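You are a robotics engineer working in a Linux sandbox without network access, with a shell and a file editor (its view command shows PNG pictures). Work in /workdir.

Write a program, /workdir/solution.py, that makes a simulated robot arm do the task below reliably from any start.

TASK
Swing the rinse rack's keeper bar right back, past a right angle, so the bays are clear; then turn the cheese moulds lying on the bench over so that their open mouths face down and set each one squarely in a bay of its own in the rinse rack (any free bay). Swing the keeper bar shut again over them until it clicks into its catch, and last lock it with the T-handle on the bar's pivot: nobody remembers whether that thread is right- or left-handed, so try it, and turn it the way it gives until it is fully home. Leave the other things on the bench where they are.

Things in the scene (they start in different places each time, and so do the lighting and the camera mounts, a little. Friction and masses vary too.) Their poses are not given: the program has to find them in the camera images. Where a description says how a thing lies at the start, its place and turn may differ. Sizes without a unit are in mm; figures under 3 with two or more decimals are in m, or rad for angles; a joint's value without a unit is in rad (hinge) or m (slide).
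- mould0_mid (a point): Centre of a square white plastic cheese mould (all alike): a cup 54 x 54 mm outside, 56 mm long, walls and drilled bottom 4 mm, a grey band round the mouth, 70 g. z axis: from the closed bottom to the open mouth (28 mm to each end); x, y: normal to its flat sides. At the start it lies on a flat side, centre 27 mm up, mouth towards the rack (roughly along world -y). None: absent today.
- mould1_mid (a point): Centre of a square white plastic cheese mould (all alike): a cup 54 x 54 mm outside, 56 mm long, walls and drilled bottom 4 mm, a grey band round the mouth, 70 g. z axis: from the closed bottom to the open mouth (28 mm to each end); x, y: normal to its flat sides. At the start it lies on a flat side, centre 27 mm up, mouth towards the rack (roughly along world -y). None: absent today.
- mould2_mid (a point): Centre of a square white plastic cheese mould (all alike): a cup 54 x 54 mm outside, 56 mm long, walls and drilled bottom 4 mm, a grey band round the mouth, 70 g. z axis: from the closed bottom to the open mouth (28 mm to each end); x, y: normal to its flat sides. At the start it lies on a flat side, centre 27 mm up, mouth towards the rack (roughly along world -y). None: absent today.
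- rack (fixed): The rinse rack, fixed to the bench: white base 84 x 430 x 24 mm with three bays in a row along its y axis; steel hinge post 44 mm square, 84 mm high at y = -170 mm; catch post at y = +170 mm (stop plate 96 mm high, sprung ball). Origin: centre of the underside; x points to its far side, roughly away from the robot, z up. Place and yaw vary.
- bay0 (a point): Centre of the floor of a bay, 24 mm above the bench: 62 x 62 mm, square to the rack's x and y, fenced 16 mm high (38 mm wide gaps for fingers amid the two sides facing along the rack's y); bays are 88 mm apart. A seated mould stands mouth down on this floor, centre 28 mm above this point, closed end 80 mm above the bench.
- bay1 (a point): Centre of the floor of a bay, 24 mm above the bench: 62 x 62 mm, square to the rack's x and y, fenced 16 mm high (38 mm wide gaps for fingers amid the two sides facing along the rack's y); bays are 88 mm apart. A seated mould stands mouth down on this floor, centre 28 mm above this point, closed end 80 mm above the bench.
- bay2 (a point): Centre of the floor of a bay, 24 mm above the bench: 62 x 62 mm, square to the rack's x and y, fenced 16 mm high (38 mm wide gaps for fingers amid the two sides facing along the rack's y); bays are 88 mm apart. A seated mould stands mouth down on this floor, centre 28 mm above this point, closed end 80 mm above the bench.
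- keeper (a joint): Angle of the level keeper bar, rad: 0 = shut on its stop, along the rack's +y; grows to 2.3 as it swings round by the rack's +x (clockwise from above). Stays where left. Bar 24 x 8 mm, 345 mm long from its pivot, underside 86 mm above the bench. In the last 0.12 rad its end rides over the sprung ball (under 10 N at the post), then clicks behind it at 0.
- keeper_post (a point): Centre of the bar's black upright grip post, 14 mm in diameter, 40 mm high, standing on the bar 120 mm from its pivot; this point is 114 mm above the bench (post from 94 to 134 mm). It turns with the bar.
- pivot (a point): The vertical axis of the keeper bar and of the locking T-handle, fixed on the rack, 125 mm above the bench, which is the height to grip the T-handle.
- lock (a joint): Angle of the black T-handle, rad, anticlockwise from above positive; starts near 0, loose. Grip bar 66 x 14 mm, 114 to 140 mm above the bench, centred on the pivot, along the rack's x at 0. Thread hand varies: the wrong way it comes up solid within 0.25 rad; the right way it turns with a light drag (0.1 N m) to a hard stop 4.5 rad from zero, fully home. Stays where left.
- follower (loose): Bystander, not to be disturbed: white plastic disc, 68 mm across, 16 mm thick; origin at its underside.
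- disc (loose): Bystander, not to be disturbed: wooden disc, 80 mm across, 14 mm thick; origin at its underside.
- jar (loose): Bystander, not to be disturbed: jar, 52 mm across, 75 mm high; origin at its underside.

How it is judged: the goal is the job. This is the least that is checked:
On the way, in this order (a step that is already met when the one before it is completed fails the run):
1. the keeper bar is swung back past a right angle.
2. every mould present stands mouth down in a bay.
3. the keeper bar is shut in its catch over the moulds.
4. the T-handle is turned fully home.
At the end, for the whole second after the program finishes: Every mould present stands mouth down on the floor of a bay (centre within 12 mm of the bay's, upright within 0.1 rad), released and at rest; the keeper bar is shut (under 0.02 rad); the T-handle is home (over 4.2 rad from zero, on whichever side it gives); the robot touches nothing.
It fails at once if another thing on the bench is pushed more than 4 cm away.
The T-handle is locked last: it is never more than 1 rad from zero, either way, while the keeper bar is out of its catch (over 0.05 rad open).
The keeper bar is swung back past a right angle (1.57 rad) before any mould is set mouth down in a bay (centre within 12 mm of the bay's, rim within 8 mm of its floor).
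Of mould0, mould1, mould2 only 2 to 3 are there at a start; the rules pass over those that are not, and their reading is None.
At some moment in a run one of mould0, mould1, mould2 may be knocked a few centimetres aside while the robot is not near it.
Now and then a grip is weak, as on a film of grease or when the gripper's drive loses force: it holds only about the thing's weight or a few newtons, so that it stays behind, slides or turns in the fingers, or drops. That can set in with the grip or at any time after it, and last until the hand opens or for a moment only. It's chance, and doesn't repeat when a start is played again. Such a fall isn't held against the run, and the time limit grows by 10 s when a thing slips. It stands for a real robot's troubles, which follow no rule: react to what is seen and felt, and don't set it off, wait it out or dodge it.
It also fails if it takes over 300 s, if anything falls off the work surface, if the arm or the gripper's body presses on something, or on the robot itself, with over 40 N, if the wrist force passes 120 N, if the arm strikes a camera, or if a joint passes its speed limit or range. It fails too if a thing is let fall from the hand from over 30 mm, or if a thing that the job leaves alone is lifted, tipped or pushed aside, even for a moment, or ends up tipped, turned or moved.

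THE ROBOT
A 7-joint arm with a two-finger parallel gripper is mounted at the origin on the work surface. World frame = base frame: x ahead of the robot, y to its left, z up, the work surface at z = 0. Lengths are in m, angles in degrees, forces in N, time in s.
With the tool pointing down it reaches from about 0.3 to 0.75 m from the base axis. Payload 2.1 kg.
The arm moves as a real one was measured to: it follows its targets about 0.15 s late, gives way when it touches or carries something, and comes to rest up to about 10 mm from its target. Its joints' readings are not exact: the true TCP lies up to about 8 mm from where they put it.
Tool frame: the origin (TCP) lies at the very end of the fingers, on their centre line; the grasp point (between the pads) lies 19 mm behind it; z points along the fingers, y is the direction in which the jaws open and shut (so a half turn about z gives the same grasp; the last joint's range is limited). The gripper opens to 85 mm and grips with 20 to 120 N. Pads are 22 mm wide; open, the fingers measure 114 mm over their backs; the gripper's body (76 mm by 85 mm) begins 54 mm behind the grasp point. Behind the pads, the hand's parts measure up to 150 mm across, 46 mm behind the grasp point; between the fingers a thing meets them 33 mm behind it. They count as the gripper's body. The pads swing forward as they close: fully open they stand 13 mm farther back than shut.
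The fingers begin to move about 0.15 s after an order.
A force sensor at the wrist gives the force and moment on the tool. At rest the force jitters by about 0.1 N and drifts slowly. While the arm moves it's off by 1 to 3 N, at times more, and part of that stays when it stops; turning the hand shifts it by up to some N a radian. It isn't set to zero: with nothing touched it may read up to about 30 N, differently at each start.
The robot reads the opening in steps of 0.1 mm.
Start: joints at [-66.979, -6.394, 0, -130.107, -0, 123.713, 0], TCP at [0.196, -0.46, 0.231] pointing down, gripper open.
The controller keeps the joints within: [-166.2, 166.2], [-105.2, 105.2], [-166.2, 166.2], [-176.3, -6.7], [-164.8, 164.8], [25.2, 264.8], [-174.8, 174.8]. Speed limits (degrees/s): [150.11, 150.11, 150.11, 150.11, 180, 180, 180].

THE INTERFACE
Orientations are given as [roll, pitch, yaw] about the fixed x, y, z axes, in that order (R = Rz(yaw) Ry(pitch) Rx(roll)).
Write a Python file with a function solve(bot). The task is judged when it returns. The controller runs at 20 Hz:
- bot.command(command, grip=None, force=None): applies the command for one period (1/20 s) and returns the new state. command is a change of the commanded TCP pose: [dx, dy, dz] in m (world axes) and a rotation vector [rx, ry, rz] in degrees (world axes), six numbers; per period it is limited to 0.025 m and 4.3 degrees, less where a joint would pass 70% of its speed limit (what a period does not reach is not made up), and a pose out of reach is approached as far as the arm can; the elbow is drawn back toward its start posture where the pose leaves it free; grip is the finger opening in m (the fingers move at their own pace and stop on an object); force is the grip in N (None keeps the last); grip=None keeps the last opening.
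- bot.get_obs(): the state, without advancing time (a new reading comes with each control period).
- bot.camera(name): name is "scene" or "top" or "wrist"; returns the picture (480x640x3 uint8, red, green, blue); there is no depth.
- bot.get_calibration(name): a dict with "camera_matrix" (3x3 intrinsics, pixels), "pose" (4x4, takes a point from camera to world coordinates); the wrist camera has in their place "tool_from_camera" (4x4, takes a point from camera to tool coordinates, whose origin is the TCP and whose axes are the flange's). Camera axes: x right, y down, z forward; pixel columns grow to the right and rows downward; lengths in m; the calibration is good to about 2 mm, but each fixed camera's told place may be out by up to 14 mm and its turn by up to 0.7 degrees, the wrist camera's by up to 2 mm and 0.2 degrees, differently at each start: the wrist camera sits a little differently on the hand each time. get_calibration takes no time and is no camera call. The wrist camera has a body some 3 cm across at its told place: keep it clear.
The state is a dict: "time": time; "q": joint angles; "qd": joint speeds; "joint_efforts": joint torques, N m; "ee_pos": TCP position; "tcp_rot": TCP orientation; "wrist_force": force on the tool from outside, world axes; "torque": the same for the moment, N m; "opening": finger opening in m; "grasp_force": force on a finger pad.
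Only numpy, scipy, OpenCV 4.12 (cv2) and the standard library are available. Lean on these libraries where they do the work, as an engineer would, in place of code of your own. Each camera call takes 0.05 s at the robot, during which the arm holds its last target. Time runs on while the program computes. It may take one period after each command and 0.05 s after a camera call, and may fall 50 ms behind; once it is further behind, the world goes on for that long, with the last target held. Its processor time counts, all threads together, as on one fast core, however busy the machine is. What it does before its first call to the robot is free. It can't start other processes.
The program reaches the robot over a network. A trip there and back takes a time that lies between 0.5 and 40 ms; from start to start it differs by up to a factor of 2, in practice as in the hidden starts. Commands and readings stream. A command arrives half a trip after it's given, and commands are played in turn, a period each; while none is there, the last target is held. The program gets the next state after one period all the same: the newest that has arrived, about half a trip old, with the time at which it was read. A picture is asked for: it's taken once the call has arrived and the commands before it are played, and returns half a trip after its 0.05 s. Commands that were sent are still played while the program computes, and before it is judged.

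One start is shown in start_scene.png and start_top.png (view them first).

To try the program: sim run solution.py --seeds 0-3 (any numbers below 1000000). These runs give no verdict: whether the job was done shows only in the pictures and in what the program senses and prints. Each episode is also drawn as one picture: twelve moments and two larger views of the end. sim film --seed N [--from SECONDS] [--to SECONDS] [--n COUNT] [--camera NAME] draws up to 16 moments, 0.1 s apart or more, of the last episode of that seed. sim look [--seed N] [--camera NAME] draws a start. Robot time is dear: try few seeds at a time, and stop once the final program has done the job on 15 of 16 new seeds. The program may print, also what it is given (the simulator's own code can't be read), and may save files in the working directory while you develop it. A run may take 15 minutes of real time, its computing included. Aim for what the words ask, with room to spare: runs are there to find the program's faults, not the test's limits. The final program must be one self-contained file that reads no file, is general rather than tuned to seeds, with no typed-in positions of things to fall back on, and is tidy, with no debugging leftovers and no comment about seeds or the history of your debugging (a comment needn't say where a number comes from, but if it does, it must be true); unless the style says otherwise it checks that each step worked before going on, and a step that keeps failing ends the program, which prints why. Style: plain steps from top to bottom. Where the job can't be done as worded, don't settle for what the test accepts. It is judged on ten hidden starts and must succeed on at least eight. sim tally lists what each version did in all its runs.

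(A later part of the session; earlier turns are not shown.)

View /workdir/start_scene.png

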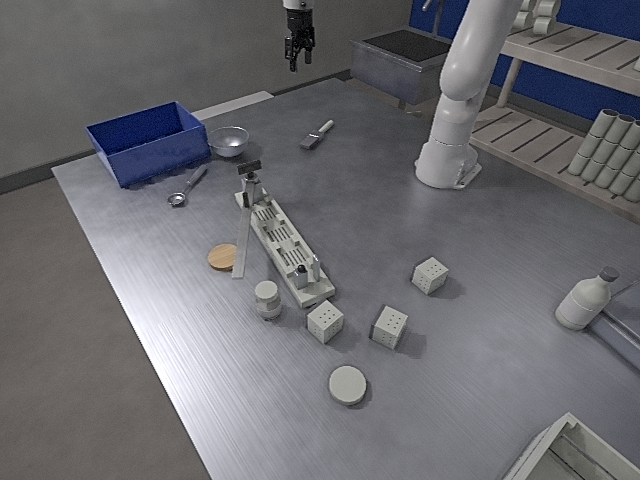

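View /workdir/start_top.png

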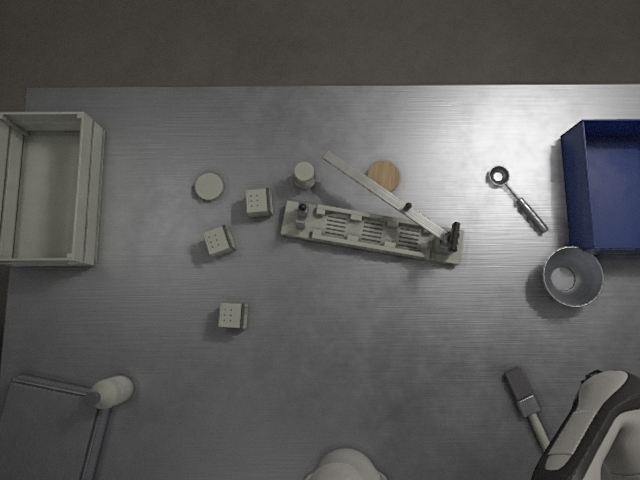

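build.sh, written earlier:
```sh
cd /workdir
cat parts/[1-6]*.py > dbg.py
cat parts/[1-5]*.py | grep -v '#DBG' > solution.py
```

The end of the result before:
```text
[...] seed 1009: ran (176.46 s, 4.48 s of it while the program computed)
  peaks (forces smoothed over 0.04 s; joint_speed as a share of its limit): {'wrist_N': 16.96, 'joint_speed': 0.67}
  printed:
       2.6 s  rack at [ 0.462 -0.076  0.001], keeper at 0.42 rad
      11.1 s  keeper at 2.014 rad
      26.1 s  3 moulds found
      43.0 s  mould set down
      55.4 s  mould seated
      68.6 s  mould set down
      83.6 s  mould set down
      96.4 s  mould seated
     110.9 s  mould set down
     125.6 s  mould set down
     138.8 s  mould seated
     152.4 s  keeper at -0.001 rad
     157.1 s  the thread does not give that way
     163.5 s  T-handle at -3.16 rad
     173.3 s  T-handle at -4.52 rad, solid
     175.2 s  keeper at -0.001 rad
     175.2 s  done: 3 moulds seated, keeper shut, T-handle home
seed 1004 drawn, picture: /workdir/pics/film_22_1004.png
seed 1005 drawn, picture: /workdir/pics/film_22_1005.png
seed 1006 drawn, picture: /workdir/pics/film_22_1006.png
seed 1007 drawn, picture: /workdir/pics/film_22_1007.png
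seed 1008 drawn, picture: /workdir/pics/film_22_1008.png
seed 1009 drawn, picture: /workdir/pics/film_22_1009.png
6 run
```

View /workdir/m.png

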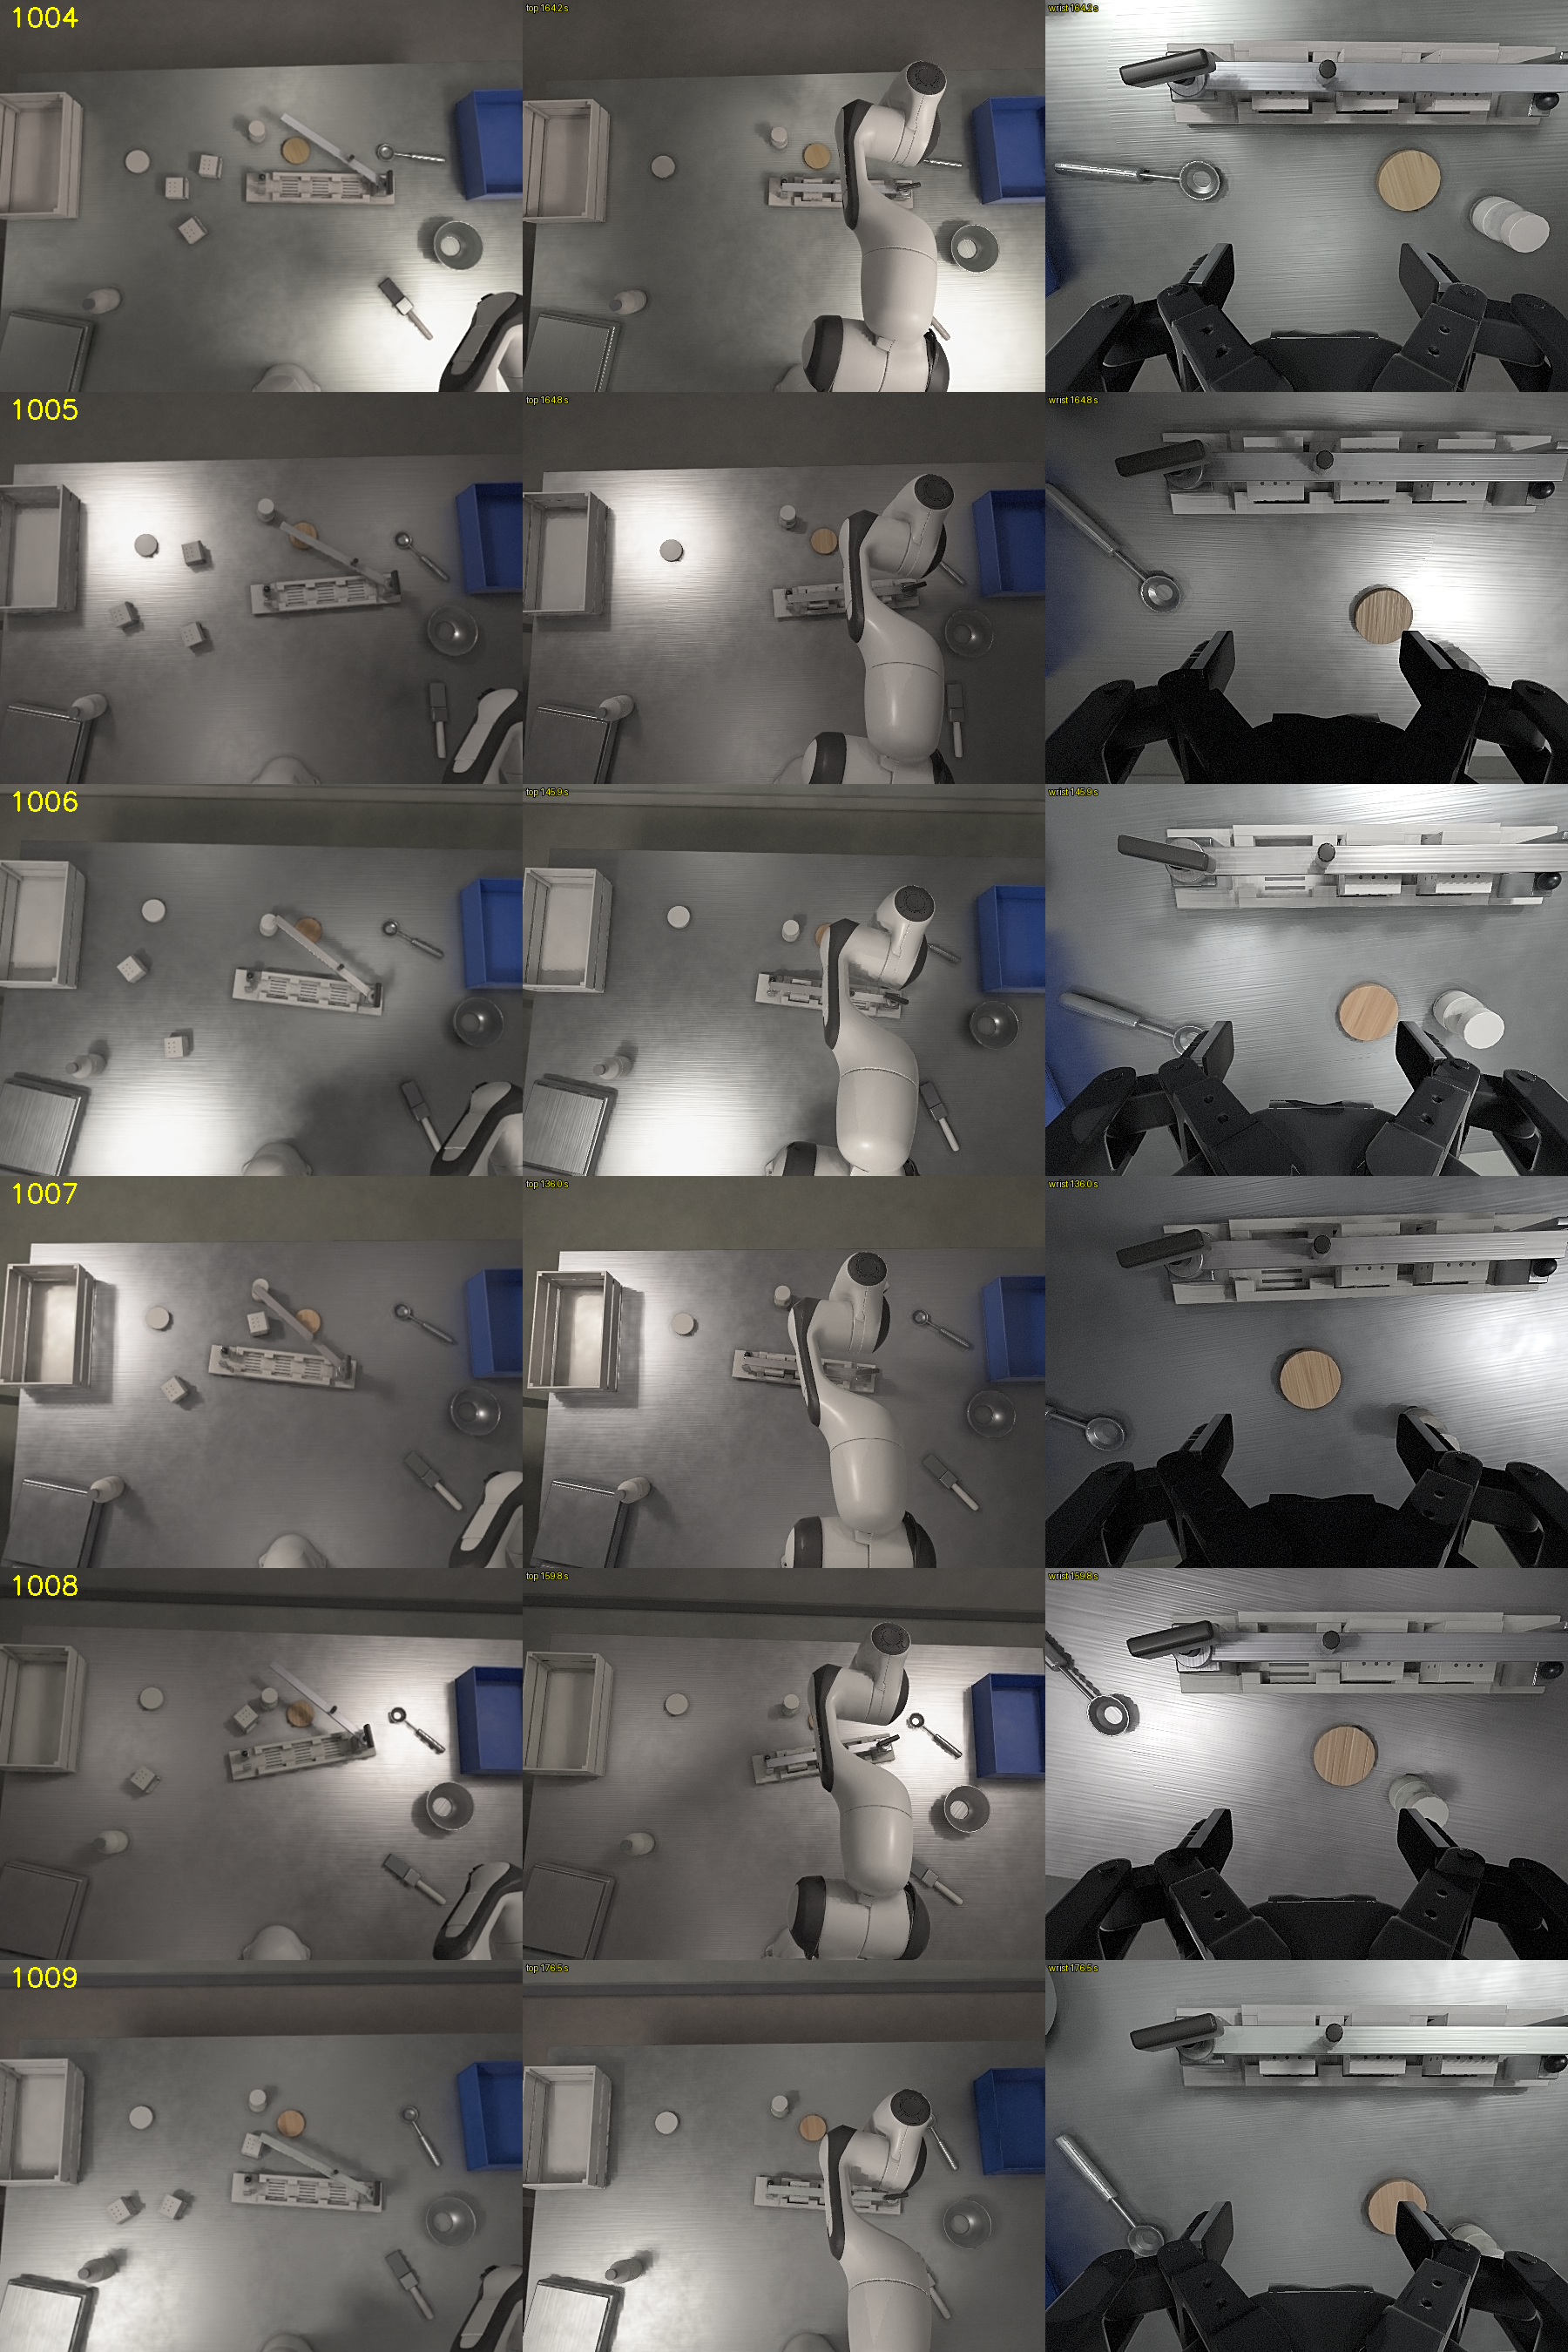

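```bash
cd /workdir; python3 - <<'E'
import pickle,numpy as np
for f,a,b in (('d/run_8209.pkl',156.5,174),('d/run_7680.pkl',162,166.5)):
  cal,shots,log=pickle.load(open(f,'rb'));print(f)
  for i,(c,g,o) in enumerate(log):
    if a<o['time']<b and o['opening']<.02 and (i%4==0 or abs(o['torque'][2]-log[i-1][2]['torque'][2])>.1): print('%.2f cmd %.0f q7 %.1f qd7 %.0f T %s F %s'%(o['time'],c[5]*20,o['q'][6],o['qd'][6],o['torque'].round(2),o['wrist_force'].round(1)))
E
```

```text
d/run_8209.pkl
156.98 cmd 0 q7 -20.8 qd7 -1 T [-4.12  0.21  0.45] F [-11.1  -9.6   5.9]
157.03 cmd 0 q7 -20.8 qd7 0 T [-0.62  0.76  0.27] F [-12.2   3.4  13.2]
157.18 cmd 10 q7 -20.8 qd7 -0 T [-0.41  0.64  0.31] F [-12.5   4.   11. ]
157.38 cmd 27 q7 -21.8 qd7 -11 T [-0.36  0.82  0.17] F [-13.    4.5  11.9]
157.58 cmd 25 q7 -25.2 qd7 -22 T [-0.13  1.01  0.15] F [-13.6   4.9  13. ]
157.73 cmd 25 q7 -28.4 qd7 -16 T [-0.22  0.99 -0.41] F [-13.1   4.8  12.7]
157.78 cmd 25 q7 -29.1 qd7 -13 T [-0.28  0.9  -0.78] F [-12.6   4.9  13.1]
157.83 cmd -84 q7 -29.8 qd7 -12 T [-0.32  0.83 -1.11] F [-12.7   4.8  12.8]
157.88 cmd -62 q7 -30.4 qd7 -12 T [-0.37  0.77 -1.38] F [-12.    4.6  12.6]
157.98 cmd 0 q7 -30.0 qd7 17 T [ 0.12  0.78 -0.99] F [-12.1   6.8  12.6]
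158.03 cmd 0 q7 -29.3 qd7 8 T [-0.09  1.01 -0.56] F [-13.    6.3  13.5]
158.08 cmd -0 q7 -29.1 qd7 3 T [-0.01  1.02 -0.45] F [-13.1   6.4  13.3]
158.18 cmd -0 q7 -28.9 qd7 1 T [ 0.03  1.03 -0.42] F [-13.2   6.3  13.2]
158.38 cmd -20 q7 -28.5 qd7 5 T [-0.    1.11 -0.17] F [-13.8   6.2  13.5]
158.43 cmd -24 q7 -28.2 qd7 6 T [ 0.03  1.17 -0.03] F [-14.1   6.5  13.7]
158.48 cmd -27 q7 -27.9 qd7 8 T [0.06 1.2  0.12] F [-13.9   6.5  14.1]
158.53 cmd -27 q7 -27.5 qd7 10 T [0.09 1.25 0.3 ] F [-14.5   6.3  14.3]
158.58 cmd -26 q7 -26.9 qd7 14 T [0.08 1.22 0.37] F [-14.3   6.3  14.3]
158.78 cmd -26 q7 -22.8 qd7 23 T [-0.27  0.99  0.37] F [-13.6   4.7  13.2]
158.98 cmd -26 q7 -18.0 qd7 25 T [-0.23  0.6   0.38] F [-12.5   4.5  12.1]
159.18 cmd -26 q7 -13.0 qd7 25 T [-0.32  0.34  0.37] F [-11.5   4.9  11.3]
159.38 cmd -26 q7 -8.1 qd7 25 T [-0.37  0.17  0.38] F [-11.    4.6  10.3]
159.58 cmd -26 q7 -3.2 qd7 25 T [-0.41  0.06  0.37] F [-10.5   5.1   9.9]
159.78 cmd -26 q7 1.7 qd7 25 T [-0.47  0.02  0.36] F [-10.9   4.9   9.4]
159.98 cmd -11 q7 6.7 qd7 24 T [-0.49 -0.01  0.36] F [-11.5   4.9   9. ]
160.18 cmd 2 q7 10.2 qd7 11 T [-0.44 -0.04  0.35] F [-11.2   5.    8.1]
160.38 cmd -29 q7 10.9 qd7 0 T [-0.45 -0.04  0.33] F [-11.1   4.8   8.2]
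160.58 cmd -62 q7 12.3 qd7 20 T [-0.53 -0.    0.36] F [-11.5   4.5   7.9]
160.78 cmd -68 q7 20.0 qd7 56 T [-0.5   0.36  0.37] F [-13.2   5.1  11. ]
160.98 cmd -68 q7 32.3 qd7 65 T [-0.54  0.46  0.33] F [-14.3   5.3  12.3]
161.18 cmd -68 q7 45.4 qd7 66 T [-0.66  0.44  0.28] F [-14.1   5.5  11.9]
161.38 cmd -68 q7 58.6 qd7 66 T [-0.77  0.46  0.23] F [-15.2   5.3  12.3]
161.58 cmd -68 q7 71.9 qd7 67 T [-0.92  0.52  0.18] F [-14.9   5.   12.1]
161.78 cmd -68 q7 85.3 qd7 67 T [-1.07  0.64  0.11] F [-15.4   6.2  13.1]
161.98 cmd -68 q7 98.8 qd7 68 T [-1.17  0.8   0.06] F [-15.9   6.4  13. ]
162.18 cmd -68 q7 112.4 qd7 68 T [-1.24  0.98  0.  ] F [-16.5   6.7  13.6]
162.38 cmd -68 q7 126.0 qd7 68 T [-1.25  1.18 -0.05] F [-15.5   7.4  13.3]
162.58 cmd -42 q7 139.7 qd7 69 T [-1.19  1.39 -0.08] F [-16.    7.3  14.7]
162.78 cmd 7 q7 151.0 qd7 39 T [-1.19  1.82 -0.12] F [-17.4   7.   14.6]
162.98 cmd 0 q7 154.9 qd7 2 T [-0.9   2.1  -0.13] F [-18.1   7.9  15.3]
163.18 cmd 0 q7 154.9 qd7 0 T [-0.92  2.08 -0.12] F [-17.9   8.1  15.3]
170.07 cmd -29 q7 -22.2 qd7 0 T [-0.21  0.34  0.22] F [-12.2   3.9   9.9]
170.22 cmd -49 q7 -22.1 qd7 6 T [0.08 0.28 0.38] F [-12.1   4.5  11.1]
170.28 cmd -60 q7 -21.5 qd7 15 T [0.17 0.26 0.37] F [-12.2   4.5  11.3]
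170.47 cmd -67 q7 -14.5 qd7 54 T [0.11 0.28 0.39] F [-12.3   5.3  11.9]
170.68 cmd -67 q7 -2.6 qd7 62 T [0.07 0.29 0.37] F [-12.7   5.1  12.5]
170.88 cmd -67 q7 10.0 qd7 64 T [-0.02  0.25  0.38] F [-13.3   4.9  12.8]
171.07 cmd -41 q7 22.7 qd7 64 T [-0.02  0.56  0.35] F [-14.6   5.2  11.8]
171.28 cmd 7 q7 33.3 qd7 37 T [-0.04  0.63  0.32] F [-15.7   5.5  13. ]
171.47 cmd 0 q7 37.0 qd7 1 T [0.11 0.77 0.3 ] F [-16.7   5.9  13.4]
171.68 cmd -13 q7 37.1 qd7 5 T [0.14 0.77 0.3 ] F [-16.6   5.8  13.2]
171.88 cmd -21 q7 38.8 qd7 13 T [-0.03  0.74  0.3 ] F [-16.4   5.2  13.1]
172.07 cmd -20 q7 42.2 qd7 19 T [-0.1   0.64  0.28] F [-16.3   5.2  13.1]
172.28 cmd -20 q7 46.0 qd7 19 T [-0.15  0.56  0.27] F [-16.5   5.3  12.7]
172.47 cmd -20 q7 49.9 qd7 20 T [-0.2   0.48  0.25] F [-16.4   5.5  12.3]
172.68 cmd -20 q7 53.8 qd7 20 T [-0.25  0.39  0.24] F [-15.9   5.8  12.2]
172.82 cmd -20 q7 56.4 qd7 9 T [-0.68  0.31  1.04] F [-16.    4.5  11.9]
172.88 cmd 84 q7 56.8 qd7 6 T [-0.51  0.2   1.36] F [-16.    4.9  11.9]
172.93 cmd 57 q7 57.1 qd7 7 T [-0.55  0.19  1.63] F [-16.    4.8  12. ]
173.03 cmd -0 q7 56.4 qd7 -17 T [-0.13  0.11  0.99] F [-15.3   6.5  11.5]
173.07 cmd 0 q7 55.8 qd7 -4 T [0.17 0.12 0.33] F [-14.9   7.1  11.8]
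173.28 cmd 0 q7 55.7 qd7 -0 T [0.17 0.15 0.25] F [-15.1   7.1  11.8]
173.32 cmd 0 q7 55.7 qd7 -1 T [0.13 0.38 0.08] F [-12.9   5.8   6.5]
d/run_7680.pkl
162.02 cmd 39 q7 19.8 qd7 -0 T [-0.84  0.14 -0.05] F [-6.9  3.2 12.9]
162.07 cmd 50 q7 19.7 qd7 -3 T [-0.55  0.11 -0.23] F [-7.1  3.9 13.5]
162.22 cmd 72 q7 17.0 qd7 -36 T [-0.33  0.31 -0.25] F [-8.   4.2 14.6]
162.42 cmd 68 q7 6.5 qd7 -62 T [-0.41  0.07 -0.22] F [-7.   4.7 14.4]
162.62 cmd 68 q7 -6.2 qd7 -65 T [-0.46  0.12 -0.2 ] F [-6.8  5.2 15.1]
162.82 cmd 68 q7 -19.2 qd7 -66 T [-0.37  0.53 -0.15] F [-8.1  6.2 15.2]
163.02 cmd 68 q7 -32.4 qd7 -66 T [-0.28  1.   -0.11] F [-10.7   8.   16.2]
163.22 cmd 55 q7 -45.5 qd7 -66 T [-0.35  0.87 -0.06] F [-11.4   7.6  15.6]
163.42 cmd 7 q7 -57.7 qd7 -48 T [-0.39  0.9  -0.01] F [-11.6   8.7  15.4]
163.62 cmd -0 q7 -63.3 qd7 -10 T [-0.38  1.17  0.01] F [-13.1   9.1  16.1]
163.82 cmd 9 q7 -63.6 qd7 0 T [-0.35  1.2   0.  ] F [-13.3   9.   16.1]
164.02 cmd 21 q7 -64.9 qd7 -11 T [-0.33  1.12  0.  ] F [-13.    9.2  16.2]
164.22 cmd 20 q7 -67.9 qd7 -19 T [-0.2   0.9   0.01] F [-13.    9.6  15.8]
164.42 cmd 20 q7 -71.7 qd7 -20 T [-0.15  0.85  0.01] F [-12.4   9.8  15.5]
164.62 cmd 20 q7 -75.7 qd7 -20 T [-0.18  0.82  0.02] F [-13.   10.   15.8]
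164.82 cmd 20 q7 -79.6 qd7 -20 T [-0.16  0.74  0.04] F [-13.4   9.9  15.7]
165.02 cmd 20 q7 -83.4 qd7 -9 T [-0.06  0.72 -0.7 ] F [-13.   10.2  15.4]
165.07 cmd 20 q7 -83.7 qd7 -6 T [ 0.04  0.74 -1.05] F [-13.1  10.3  15.5]
165.12 cmd -84 q7 -84.1 qd7 -7 T [ 0.12  0.76 -1.3 ] F [-13.3  10.5  15.6]
165.17 cmd -74 q7 -84.4 qd7 -8 T [ 0.19  0.79 -1.54] F [-13.1  10.6  15.5]
165.22 cmd -0 q7 -84.5 qd7 6 T [ 0.18  0.76 -1.53] F [-13.2  10.5  15.7]
165.27 cmd -0 q7 -83.7 qd7 23 T [-0.27  0.7  -0.98] F [-13.5   9.3  15. ]
165.32 cmd -0 q7 -82.9 qd7 6 T [-0.98  0.74 -0.14] F [-13.8   7.1  15. ]
165.37 cmd -0 q7 -82.8 qd7 0 T [-0.95  0.7   0.01] F [-13.4   7.1  14.7]
165.42 cmd -0 q7 -82.8 qd7 0 T [-0.88  0.69 -0.  ] F [-13.3   7.3  14.7]
165.62 cmd -0 q7 -82.8 qd7 -0 T [-0.1   1.81  0.14] F [-17.    6.8  36.9]
```

```bash
cd /workdir; python3 - <<'E'
def rep(a,b):
    global s
    assert a in s,a
    s=s.replace(a,b)
s=open('parts/5_steps.py').read()
rep('''
    def resisted():
        nonlocal solid
        solid = (free_torque - arm.torque[2]) * np.sign(by) > 0.7
        return solid or arm.opening > 0.022
''','''    twists = deque(maxlen=7)

    def resisted():
        # The reading drifts as the hand turns; a stop makes it rise sharply.
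        nonlocal solid
        twists.append((free_torque - arm.torque[2]) * np.sign(by))
        solid = twists[-1] > 1.6 or (twists[-1] > 0.7 and twists[-1] - twists[0] > 0.45)
        return solid or arm.opening > 0.022
''')
rep("abs(angle) > LOCK_HOME - 0.2:","abs(angle) > LOCK_HOME - 0.15:")
open('parts/5_steps.py','w').write(s)
s=open('parts/3_arm.py').read()
rep('''        self.joint_speed = 0.0
''','''        self.joint_speed = 0.0
        self.hurried = False                                # the controller may have cut a step short
''')
rep('''self.grip, self.grip_force))
''','''self.grip, self.grip_force))
        self.hurried |= bool(np.abs(self.state["qd"]).max() > 90)
''')
rep('''            raise Failure("the hand ran into something")
''','''            raise Failure("the hand ran into something")
        if self.hurried:
            self.align()

    def align(self):
        """Trim away any offset from the goal that is more than friction explains."""
        self.wait()
        for _ in range(40):
            error = difference(tool_frame(self.goal), self.tool)
            if np.linalg.norm(error[:3]) < 0.006 and np.linalg.norm(error[3:]) < 2 * DEG:
                break
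            self.tick(self.goal, trimming=True)
        self.hurried = False
''')
i=s.index("        self.wait()\n",s.index("def creep"));j=s.index("        return self.move(pose, speed, force, stop")
s=s[:i]+"        self.align()\n"+s[j:]
open('parts/3_arm.py','w').write(s)
E
sh build.sh; grep -n -i -E 'DBG|seed|open\(|pickle' solution.py; sed -n '/^class Arm/,/^def say/p' solution.py; sim run solution.py --seeds 2000-2004; python3 ends.py 2000 2001 2002 2003 2004
```

View /workdir/m.png

```text
class Arm:
    """Moves the hand through poses. Slow moves also trim out the offset from the target."""

    def __init__(self, bot):
        self.bot = bot
        self.read(bot.get_obs())
        self.goal = hand_pose(self.tool)
        self.sent = self.tool
        self.trim = np.zeros(6)
        self.recent = deque([self.tool] * 5, maxlen=5)      # the hand is seen this many periods late
        self.joint_speed = 0.0
        self.hurried = False                                # the controller may have cut a step short
        self.grip, self.grip_force = 0.085, 40

    def read(self, state):
        self.state = state
        self.tool = frame(state["ee_pos"], Rotation.from_euler("xyz", state["tcp_rot"], degrees=True).as_rotvec())
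        self.force, self.torque = np.array(state["wrist_force"]), np.array(state["torque"])
        self.opening = state["opening"]

    @property
    def holding(self):
        """Whether the closed fingers are being kept apart by a mould."""
        return self.opening > 0.045

    def tick(self, pose, trimming=False):
        self.goal, target = pose, tool_frame(pose)
        if trimming:
            self.trim += 0.1 * difference(self.recent[0], self.tool)
        ahead, self.joint_speed = lead(np.radians(self.state["q"]), difference(target, self.recent[-3]) / (3 * PERIOD))
        self.recent.append(target)
        step = difference(displaced(target, self.trim + ahead), self.sent)
        step /= max(1, np.linalg.norm(step[:3]) / 0.024, np.linalg.norm(step[3:]) / (4.2 * DEG))
        self.sent = displaced(self.sent, step)
        self.read(self.bot.command(np.r_[step[:3], step[3:] / DEG], self.grip, self.grip_force))
        self.hurried |= bool(np.abs(self.state["qd"]).max() > 90)

    def follow(self, path, seconds, stop, trimming=False):
        """Run along path(0..1). Returns False if stop() ended the move, leaving the arm relaxed."""
        n = int(seconds / PERIOD) + 6
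        steps = np.minimum(np.minimum(np.arange(1, n + 1), np.arange(n, 0, -1)), 6)
        progress, i, pace = np.r_[0, np.cumsum(steps) / steps.sum()], 0.0, 1.0
        while i < n:
            pace = max(0.88 * pace, 0.2) if self.joint_speed > 70 * DEG else min(1.04 * pace, 1)
            i += pace
            self.tick(path(np.interp(i, np.arange(n + 1), progress)), trimming)
            if stop():
                self.relax()
                return False
        return True

    def move(self, pose, speed, force, turn=65 * DEG, stop=lambda: False, trimming=False):
        """Straight move that ends early, returning False, on a push of `force` or on stop()."""
        start, change, rest = self.goal, pose - self.goal, self.force
        seconds = max(np.linalg.norm(change[:3]) / speed, np.linalg.norm(change[3:] * (1.3, 1.3, 1)) / turn)
        return self.follow(lambda s: start + s * change, seconds,
                           lambda: np.linalg.norm(self.force - rest) > force or stop(), trimming)

    def go(self, pose, speed=0.3):
        """A move through free space."""
        if np.abs(pose - self.goal).max() > 1e-3 and not self.move(pose, speed, force=25):
            raise Failure("the hand ran into something")
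        if self.hurried:
            self.align()

    def align(self):
        """Trim away any offset from the goal that is more than friction explains."""
        self.wait()
        for _ in range(40):
            error = difference(tool_frame(self.goal), self.tool)
            if np.linalg.norm(error[:3]) < 0.006 and np.linalg.norm(error[3:]) < 2 * DEG:
                break
            self.tick(self.goal, trimming=True)
        self.hurried = False

    def creep(self, pose, speed, force, stop=lambda: False):
        """A slow, exact move close to things. Returns False if it ends early."""
        self.align()
        return self.move(pose, speed, force, stop=stop, trimming=True)

    def relax(self):
        """Stop pushing: aim at where the hand is."""
        pose = hand_pose(self.tool)
        pose[5] = self.goal[5] + wrap(pose[5] - self.goal[5])
        self.recent.extend([self.tool] * 5)
        for _ in range(4):
            self.tick(pose)

    def wait(self):
        """Hold the goal until the hand is still."""
        for _ in range(20):
            before = self.tool
            self.tick(self.goal)
            change = difference(self.tool, before)
            if self.joint_speed < 1e-6 and np.linalg.norm(change[:3]) < 0.0003 and np.linalg.norm(change[3:]) < 0.08 * DEG:
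                break

    def fingers(self, opening, force=40):
        """Open or close the fingers and wait until they have stopped."""
        self.grip, self.grip_force = opening, force
        for i in range(40):
            before = self.opening
            self.tick(self.goal)
            if i >= 5 and abs(self.opening - before) < 0.0002:
                break

    def look(self):
        """A wrist picture, taken once the hand is still."""
        self.wait()
        picture = self.bot.camera("wrist")
        self.read(self.bot.get_obs())
        calibration = self.bot.get_calibration("wrist")
        return View(picture, np.array(calibration["camera_matrix"]), self.tool @ calibration["tool_from_camera"],
                    self.tool, self.opening)


def say(arm, text):
seed 2000: ran (155.18 s, 4.45 s of it while the program computed)
  peaks (forces smoothed over 0.04 s; joint_speed as a share of its limit): {'wrist_N': 18.52, 'joint_speed': 0.61}
  printed:
       3.3 s  rack at [ 0.526 -0.019  0.004], keeper at 0.79 rad
      11.2 s  keeper at 2.000 rad
      26.4 s  3 moulds found
      43.1 s  mould set down
      55.3 s  mould seated
      72.8 s  mould set down
      85.9 s  mould seated
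     103.3 s  mould set down
     116.5 s  mould seated
     130.4 s  keeper at -0.000 rad
     135.2 s  the thread does not give that way
     141.8 s  T-handle at -3.11 rad
     152.0 s  T-handle at -4.57 rad, solid
     153.9 s  keeper at 0.004 rad
     153.9 s  done: 3 moulds seated, keeper shut, T-handle home
seed 2001: stopped at 101.47 s: the arm or the gripper's body pressed on something with over 40 N (gripper body on lock_c1) (101.47 s, 3.04 s of it while the program computed)
  peaks (forces smoothed over 0.04 s; joint_speed as a share of its limit): {'wrist_N': 42.55, 'joint_speed': 0.58}
  printed:
       2.9 s  rack at [ 0.587 -0.194  0.004], keeper at 0.61 rad
      11.4 s  keeper at 1.958 rad
      27.0 s  2 moulds found
      45.1 s  mould set down
      57.5 s  mould seated
      74.6 s  mould set down
      87.5 s  mould seated
seed 2002: ran (133.22 s, 3.39 s of it while the program computed)
  peaks (forces smoothed over 0.04 s; joint_speed as a share of its limit): {'wrist_N': 19.43, 'joint_speed': 0.53}
  printed:
       2.7 s  rack at [ 0.478 -0.082  0.004], keeper at 0.53 rad
      11.2 s  keeper at 2.006 rad
      26.3 s  2 moulds found
      43.5 s  mould set down
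      56.5 s  mould seated
      73.2 s  mould set down
      86.4 s  mould seated
     110.0 s  keeper at 0.001 rad
     119.2 s  T-handle at 2.41 rad
     129.9 s  T-handle at 4.43 rad, solid
     131.9 s  keeper at 0.002 rad
     131.9 s  done: 2 moulds seated, keeper shut, T-handle home
seed 2003: ran (146.29 s, 4.21 s of it while the program computed)
  peaks (forces smoothed over 0.04 s; joint_speed as a share of its limit): {'wrist_N': 53.63, 'joint_speed': 0.67}
  printed:
       3.0 s  rack at [ 0.569 -0.164  0.003], keeper at 0.35 rad
      12.2 s  keeper at 2.004 rad
      28.2 s  3 moulds found
      45.5 s  mould set down
      58.5 s  mould seated
      66.2 s  the grip is weak or the mould slipped as it was lifted
      84.7 s  mould set down
      98.0 s  mould seated
     113.1 s  mould set down
     128.0 s  mould set down
     141.2 s  mould seated
     145.0 s  stopped: the hand ran into something
seed 2004: ran (144.37 s, 3.58 s of it while the program computed)
  peaks (forces smoothed over 0.04 s; joint_speed as a share of its limit): {'wrist_N': 18.77, 'joint_speed': 0.7}
  printed:
       2.7 s  rack at [ 0.49  -0.142  0.002], keeper at 0.33 rad
      11.5 s  keeper at 2.014 rad
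      26.9 s  2 moulds found
      43.9 s  mould set down
      49.7 s  the grip is weak or the mould slipped as it was lifted
      65.8 s  mould seated
      83.7 s  mould set down
      97.2 s  mould seated
     121.4 s  keeper at 0.000 rad
     130.4 s  T-handle at 2.17 rad
     141.1 s  T-handle at 4.52 rad, solid
     143.1 s  keeper at 0.002 rad
     143.1 s  done: 2 moulds seated, keeper shut, T-handle home
seed 2000 drawn, picture: /workdir/pics/film_27_2000.png
seed 2001 drawn, picture: /workdir/pics/film_27_2001.png
seed 2002 drawn, picture: /workdir/pics/film_27_2002.png
seed 2003 drawn, picture: /workdir/pics/film_27_2003.png
seed 2004 drawn, picture: /workdir/pics/film_27_2004.png
5 run
```

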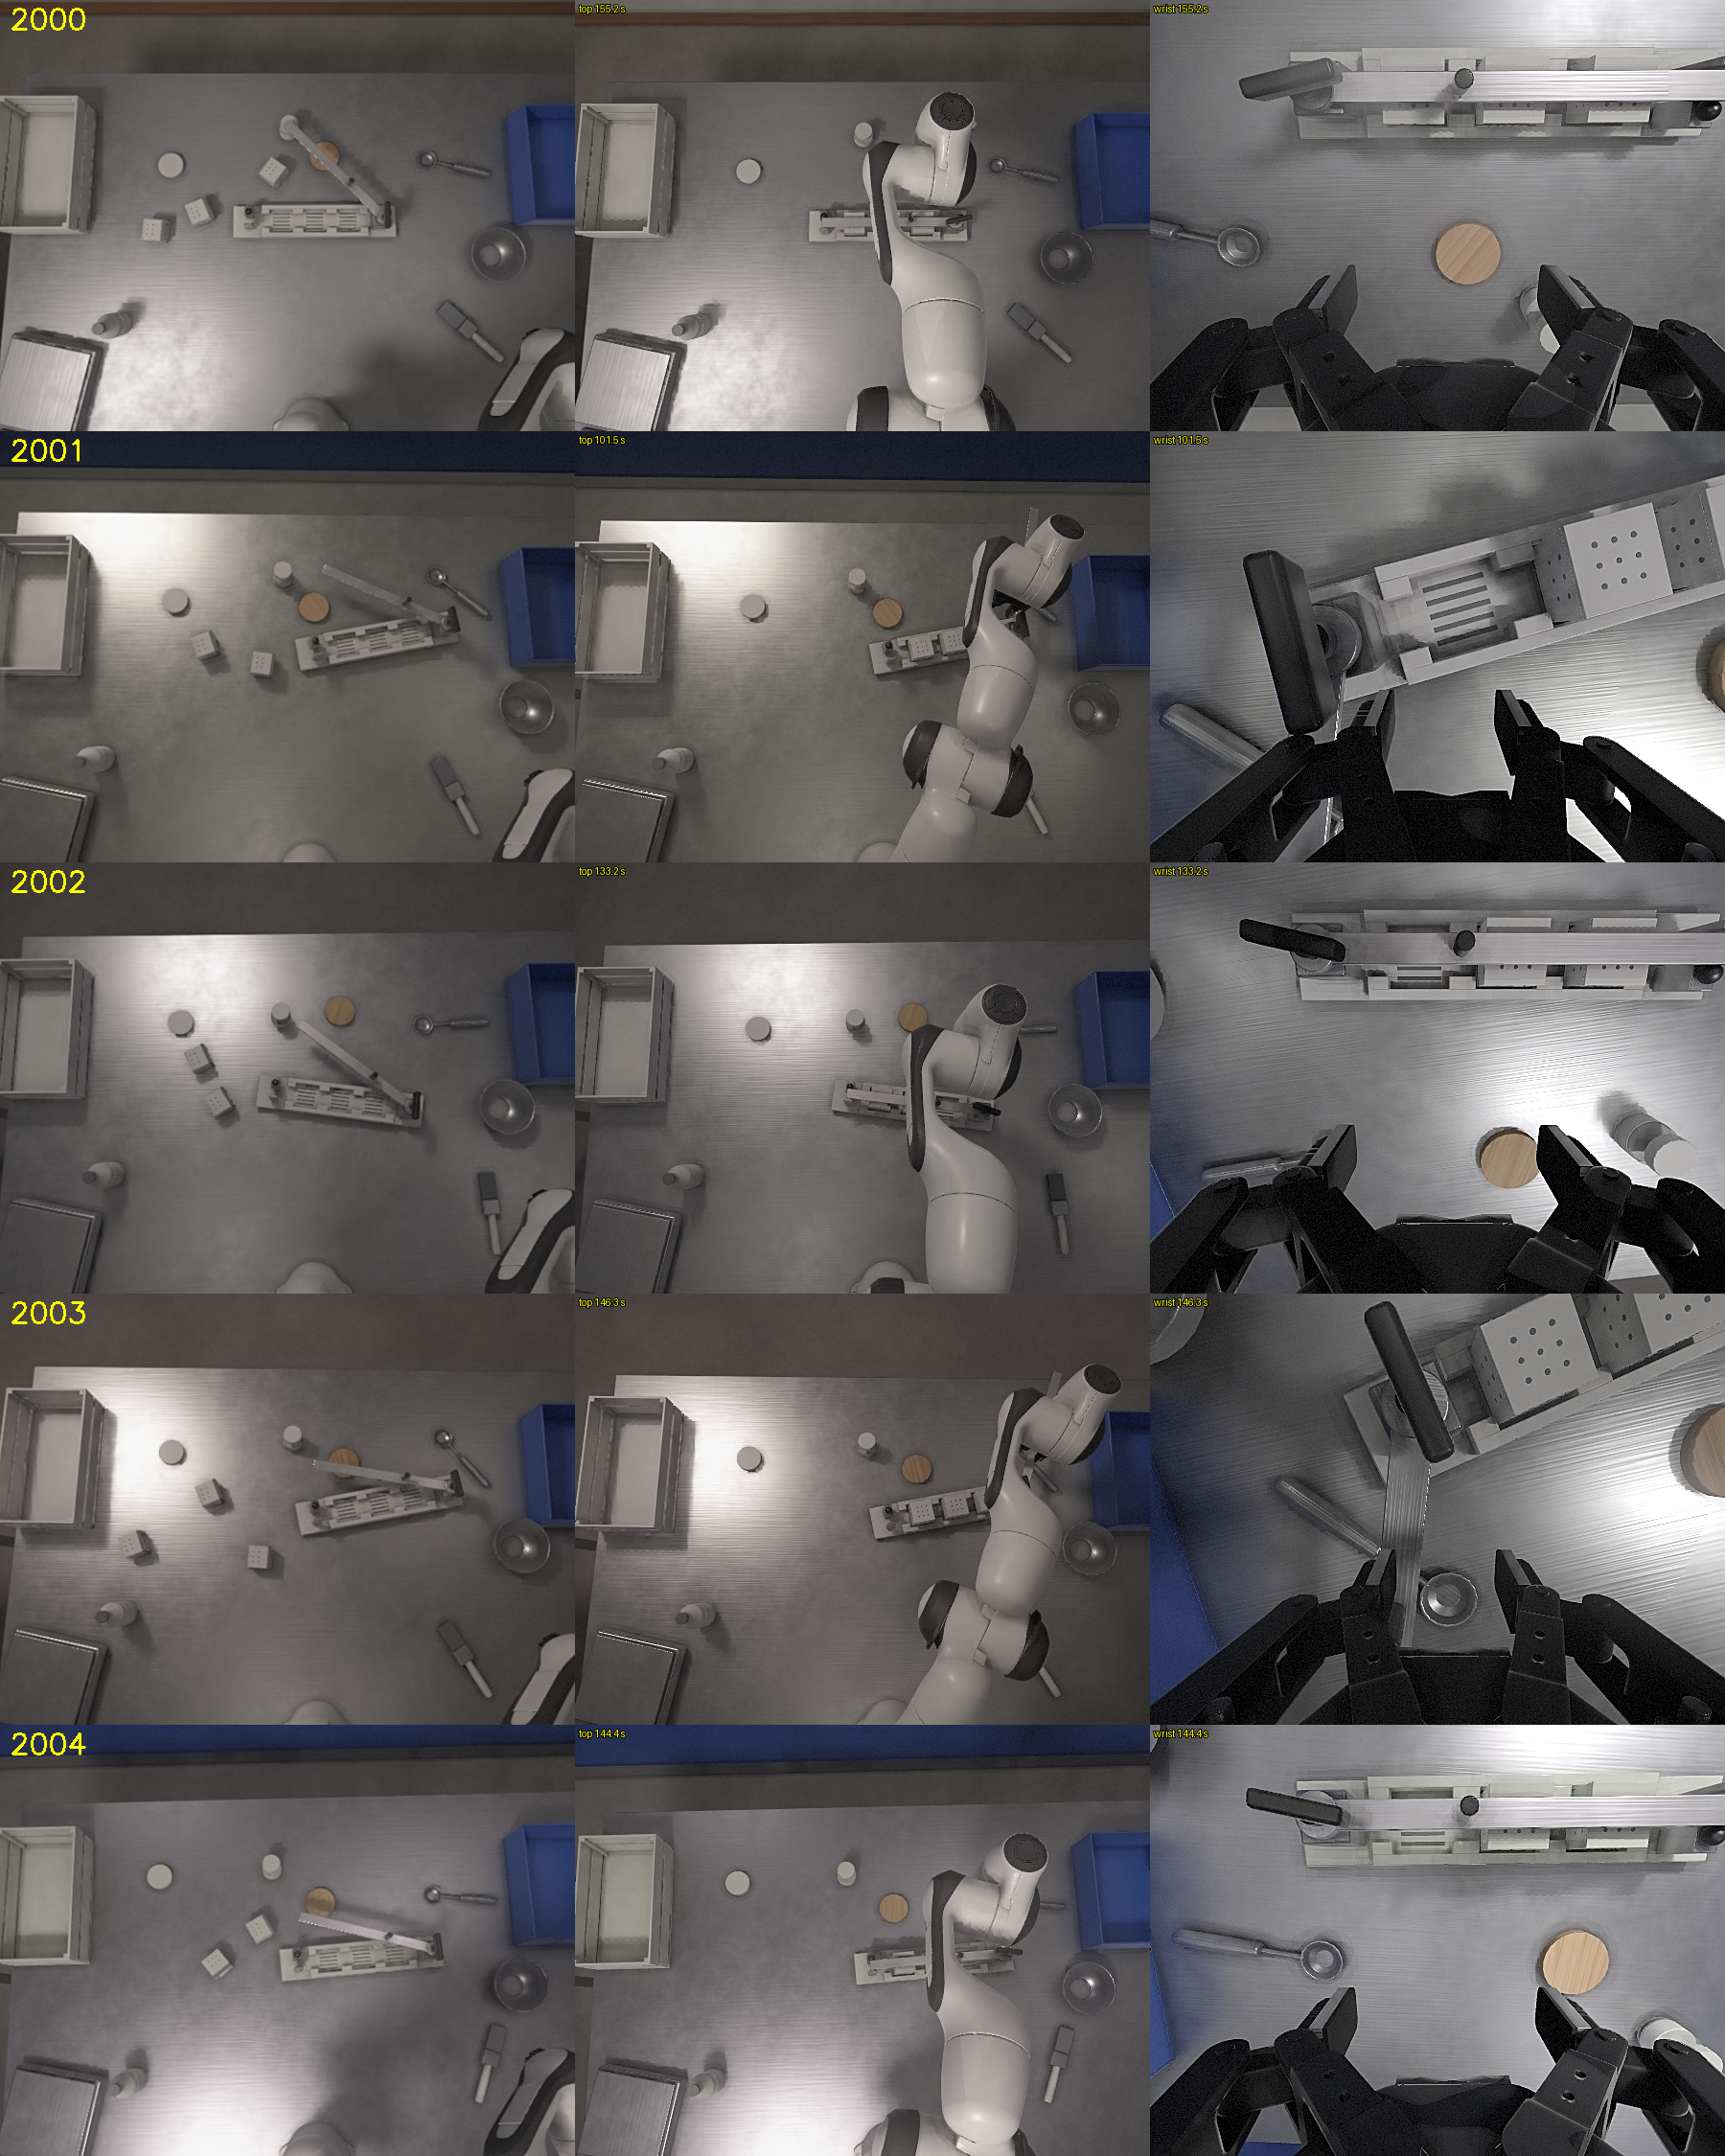

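```bash
cd /workdir && cat parts/1_head.py parts/3_arm.py && cat build.sh
```

```bash
cd /workdir && cat parts/4_plan.py parts/5_steps.py
```

```bash
cd /workdir && cat parts/2_vision.py; cat parts/6_dbg.py lg.py kin.py ends.py
```

```text
"""Open the rinse rack, stand the cheese moulds in it mouth down, shut it and lock it.

A mould is turned over in two grasps: a leaning hand picks it up and, leaning the other way,
stands it mouth down on the bench; an upright hand then lifts it into a bay. Every grasp is
planned from a fresh picture, so a mould that was knocked, slipped or fell is simply taken up
again from where it lies.

Lengths are in m and angles in rad. A frame is a 4x4 matrix. A hand pose is
[x, y, z, roll, pitch, yaw] of the TCP, with roll = pitch = 0 for fingers pointing down.
"""
import itertools
from collections import deque

import cv2
import numpy as np
from scipy.spatial import cKDTree
from scipy.spatial.transform import Rotation

cv2.setNumThreads(1)

DEG = np.pi / 180
PERIOD = 0.05
X, Y, Z = np.eye(3)

MOULD_HALF = np.array([0.027, 0.027, 0.028])
BAY_Y = (-0.088, 0.0, 0.088)
BAY_FLOOR = 0.024
FENCE = 0.016
PIVOT_Y = -0.170
POST_RADIUS = 0.120          # from the pivot to the keeper's grip post
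KEEPER_OPEN = 2.0
KEEPER_SHUT = 0.015
LOCK_HOME = 4.5
TRIES = 4


class Failure(Exception):
    """A step kept failing."""


# ---------------------------------------------------------------- geometry

def frame(position=(0, 0, 0), rotvec=(0, 0, 0)):
    T = np.eye(4)
    T[:3, :3] = Rotation.from_rotvec(rotvec).as_matrix()
    T[:3, 3] = position
    return T


def apply(T, points):
    return np.asarray(points) @ T[:3, :3].T + T[:3, 3]


def inv(T):
    return np.linalg.inv(T)


def wrap(angle, period=2 * np.pi):
    return (angle + period / 2) % period - period / 2


def heading(T):
    return np.arctan2(T[1, 0], T[0, 0])


def distance(A, B):
    return np.linalg.norm(A[:3, 3] - B[:3, 3])


def difference(A, B):
    """Shift and rotation vector, in world axes, that take frame B to frame A."""
    return np.r_[A[:3, 3] - B[:3, 3], Rotation.from_matrix(A[:3, :3] @ B[:3, :3].T).as_rotvec()]


def displaced(T, step):
    """Frame T shifted, and turned about its own origin, by a step given in world axes."""
    moved = frame(rotvec=step[3:]) @ T
    moved[:3, 3] = T[:3, 3] + step[:3]
    return moved


def levelled(T):
    """Frame T with its most upright axis made exactly vertical."""
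    k = np.argmax(abs(T[2, :3]))
    return displaced(T, np.r_[0, 0, 0, Rotation.align_vectors(Z * np.sign(T[2, k]), T[:3, k])[0].as_rotvec()])


def grid(xs, ys, zs):
    return np.array(list(itertools.product(xs, ys, zs)), float)


def tool_frame(pose):
    T = frame(pose[:3])
    T[:3, :3] = Rotation.from_euler("xyz", pose[3:] + np.pi * X).as_matrix()
    return T


def hand_pose(T):
    """Hand pose of a tool frame, with the yaw within half a turn of the arm's bearing."""
    roll, pitch, yaw = Rotation.from_matrix(T[:3, :3]).as_euler("xyz")
    bearing = np.arctan2(T[1, 3], T[0, 3])
    return np.r_[T[:3, 3], wrap(roll - np.pi), pitch, bearing + wrap(yaw - bearing)]


def upright(position, yaw):
    return np.r_[position, 0, 0, yaw]


def at_height(pose, z):
    return np.r_[pose[:2], z, pose[3:]]


def pad_setback(opening):
    """How far the fingertips stand behind the TCP at this opening."""
    return 0.013 * (opening / 0.085) ** 2.5


# ---------------------------------------------------------------- the arm

LINKS = [frame(X * a, X * twist * DEG) @ frame(Z * d) for a, d, twist in zip(
    (0, 0, 0, 0.0825, -0.0825, 0, 0.088), (0.333, 0, 0.316, 0, 0.384, 0, 0.2804), (0, -90, 90, 90, -90, 90, 90))]
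# Joint ranges to plan in: short of the stops, of a straight elbow and of a straight wrist.
JOINT_LOW = np.array([-150, -90, -1, -173, -150, 40, -169]) * DEG
JOINT_HIGH = np.array([150, 90, 1, -45, 150, 172, 169]) * DEG


# A model of the arm's servo: springs and dampers in the joints and at the flange, and dry friction.
FLANGE_TO_TCP = 0.1734
JOINT_SPRING, FLANGE_SPRING = np.diag([40, 30, 50, 25, 35, 25, 10]), np.diag([750] * 3 + [15] * 3)
JOINT_DAMPER, FLANGE_DAMPER = np.diag([4, 6, 5, 5, 3, 2, 1]), np.diag([37] * 3 + [2] * 3)
JOINT_FRICTION = np.array([0.4, 1.1, 0.4, 0.8, 0.8, 0.75, 0.35])


def kinematics(q, behind=0.0):
    """The tool frame, and the Jacobian of a point `behind` the TCP."""
    turns = np.tile(np.eye(4), (7, 1, 1))
    turns[:, :3, :3] = Rotation.from_rotvec(np.outer(q, Z)).as_matrix()
    joints = np.array(list(itertools.accumulate(LINKS @ turns, np.matmul)))
    axes = joints[:, :3, 2]
    return joints[-1], np.c_[np.cross(axes, apply(joints[-1], -Z * behind) - joints[:, :3, 3]), axes].T


def reachable(pose):
    """Whether the arm can take this hand pose with its elbow up."""
    target, bearing = tool_frame(pose), np.arctan2(pose[1], pose[0])
    q = np.array([bearing, 0.2, 0, -2.2, 0, 2.4, bearing - pose[5]])
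    for _ in range(25):
        tool, J = kinematics(q)
        error = difference(target, tool)
        if np.linalg.norm(error) < 1e-3:
            return bool(np.all((q > JOINT_LOW) & (q < JOINT_HIGH)))
        step = np.linalg.pinv(J * (np.arange(7) != 2)) @ error
        q += step * min(1, 0.4 / abs(step).max())
    return False


def lead(q, velocity):
    """How far the target must lead the hand for all joints to overcome friction and lag alike.

    Also returns the speed of the fastest joint.
    """
    J, flange = kinematics(q)[1], kinematics(q, FLANGE_TO_TCP)[1]
    rates = np.linalg.pinv(J, 0.02) @ velocity
    drag = JOINT_FRICTION * np.clip(rates / (0.7 * DEG), -1, 1) + (JOINT_DAMPER + flange.T @ FLANGE_DAMPER @ flange) @ rates
    stretch = np.linalg.solve(JOINT_SPRING + flange.T @ FLANGE_SPRING @ flange, drag)
    return J @ stretch - 0.1 * velocity, abs(rates).max()


class Arm:
    """Moves the hand through poses. Slow moves also trim out the offset from the target."""

    def __init__(self, bot):
        self.bot = bot
        self.read(bot.get_obs())
        self.goal = hand_pose(self.tool)
        self.sent = self.tool
        self.trim = np.zeros(6)
        self.recent = deque([self.tool] * 5, maxlen=5)      # the hand is seen this many periods late
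        self.joint_speed = 0.0
        self.hurried = False                                # the controller may have cut a step short
        self.grip, self.grip_force = 0.085, 40

    def read(self, state):
        self.state = state
        self.tool = frame(state["ee_pos"], Rotation.from_euler("xyz", state["tcp_rot"], degrees=True).as_rotvec())
        self.force, self.torque = np.array(state["wrist_force"]), np.array(state["torque"])
        self.opening = state["opening"]

    @property
    def holding(self):
        """Whether the closed fingers are being kept apart by a mould."""
        return self.opening > 0.045

    def tick(self, pose, trimming=False):
        self.goal, target = pose, tool_frame(pose)
        if trimming:
            self.trim += 0.1 * difference(self.recent[0], self.tool)
        ahead, self.joint_speed = lead(np.radians(self.state["q"]), difference(target, self.recent[-3]) / (3 * PERIOD))
        self.recent.append(target)
        step = difference(displaced(target, self.trim + ahead), self.sent)
        step /= max(1, np.linalg.norm(step[:3]) / 0.024, np.linalg.norm(step[3:]) / (4.2 * DEG))
        self.sent = displaced(self.sent, step)
        self.read(self.bot.command(np.r_[step[:3], step[3:] / DEG], self.grip, self.grip_force))
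        self.hurried |= bool(np.abs(self.state["qd"]).max() > 90)

    def follow(self, path, seconds, stop, trimming=False):
        """Run along path(0..1). Returns False if stop() ended the move, leaving the arm relaxed."""
        n = int(seconds / PERIOD) + 6
        steps = np.minimum(np.minimum(np.arange(1, n + 1), np.arange(n, 0, -1)), 6)
        progress, i, pace = np.r_[0, np.cumsum(steps) / steps.sum()], 0.0, 1.0
        while i < n:
            pace = max(0.88 * pace, 0.2) if self.joint_speed > 70 * DEG else min(1.04 * pace, 1)
            i += pace
            self.tick(path(np.interp(i, np.arange(n + 1), progress)), trimming)
            if stop():
                self.relax()
                return False
        return True

    def move(self, pose, speed, force, turn=65 * DEG, stop=lambda: False, trimming=False):
        """Straight move that ends early, returning False, on a push of `force` or on stop()."""
        start, change, rest = self.goal, pose - self.goal, self.force
        seconds = max(np.linalg.norm(change[:3]) / speed, np.linalg.norm(change[3:] * (1.3, 1.3, 1)) / turn)
        return self.follow(lambda s: start + s * change, seconds,
                           lambda: np.linalg.norm(self.force - rest) > force or stop(), trimming)

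    def go(self, pose, speed=0.3):
        """A move through free space."""
        if np.abs(pose - self.goal).max() > 1e-3 and not self.move(pose, speed, force=25):
            raise Failure("the hand ran into something")
        if self.hurried:
            self.align()

    def align(self):
        """Trim away any offset from the goal that is more than friction explains."""
        self.wait()
        for _ in range(40):
            error = difference(tool_frame(self.goal), self.tool)
            if np.linalg.norm(error[:3]) < 0.006 and np.linalg.norm(error[3:]) < 2 * DEG:
                break
            self.tick(self.goal, trimming=True)
        self.hurried = False

    def creep(self, pose, speed, force, stop=lambda: False):
        """A slow, exact move close to things. Returns False if it ends early."""
        self.align()
        return self.move(pose, speed, force, stop=stop, trimming=True)

    def relax(self):
        """Stop pushing: aim at where the hand is."""
        pose = hand_pose(self.tool)
        pose[5] = self.goal[5] + wrap(pose[5] - self.goal[5])
        self.recent.extend([self.tool] * 5)
        for _ in range(4):
            self.tick(pose)

    def wait(self):
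        """Hold the goal until the hand is still."""
        for _ in range(20):
            before = self.tool
            self.tick(self.goal)
            change = difference(self.tool, before)
            if self.joint_speed < 1e-6 and np.linalg.norm(change[:3]) < 0.0003 and np.linalg.norm(change[3:]) < 0.08 * DEG:
                break

    def fingers(self, opening, force=40):
        """Open or close the fingers and wait until they have stopped."""
        self.grip, self.grip_force = opening, force
        for i in range(40):
            before = self.opening
            self.tick(self.goal)
            if i >= 5 and abs(self.opening - before) < 0.0002:
                break

    def look(self):
        """A wrist picture, taken once the hand is still."""
        self.wait()
        picture = self.bot.camera("wrist")
        self.read(self.bot.get_obs())
        calibration = self.bot.get_calibration("wrist")
        return View(picture, np.array(calibration["camera_matrix"]), self.tool @ calibration["tool_from_camera"],
                    self.tool, self.opening)


def say(arm, text):
    print(f"{arm.state['time']:6.1f} s  {text}")


cd /workdir
cat parts/[1-6]*.py > dbg.py
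cat parts/[1-5]*.py | grep -v '#DBG' > solution.py
```

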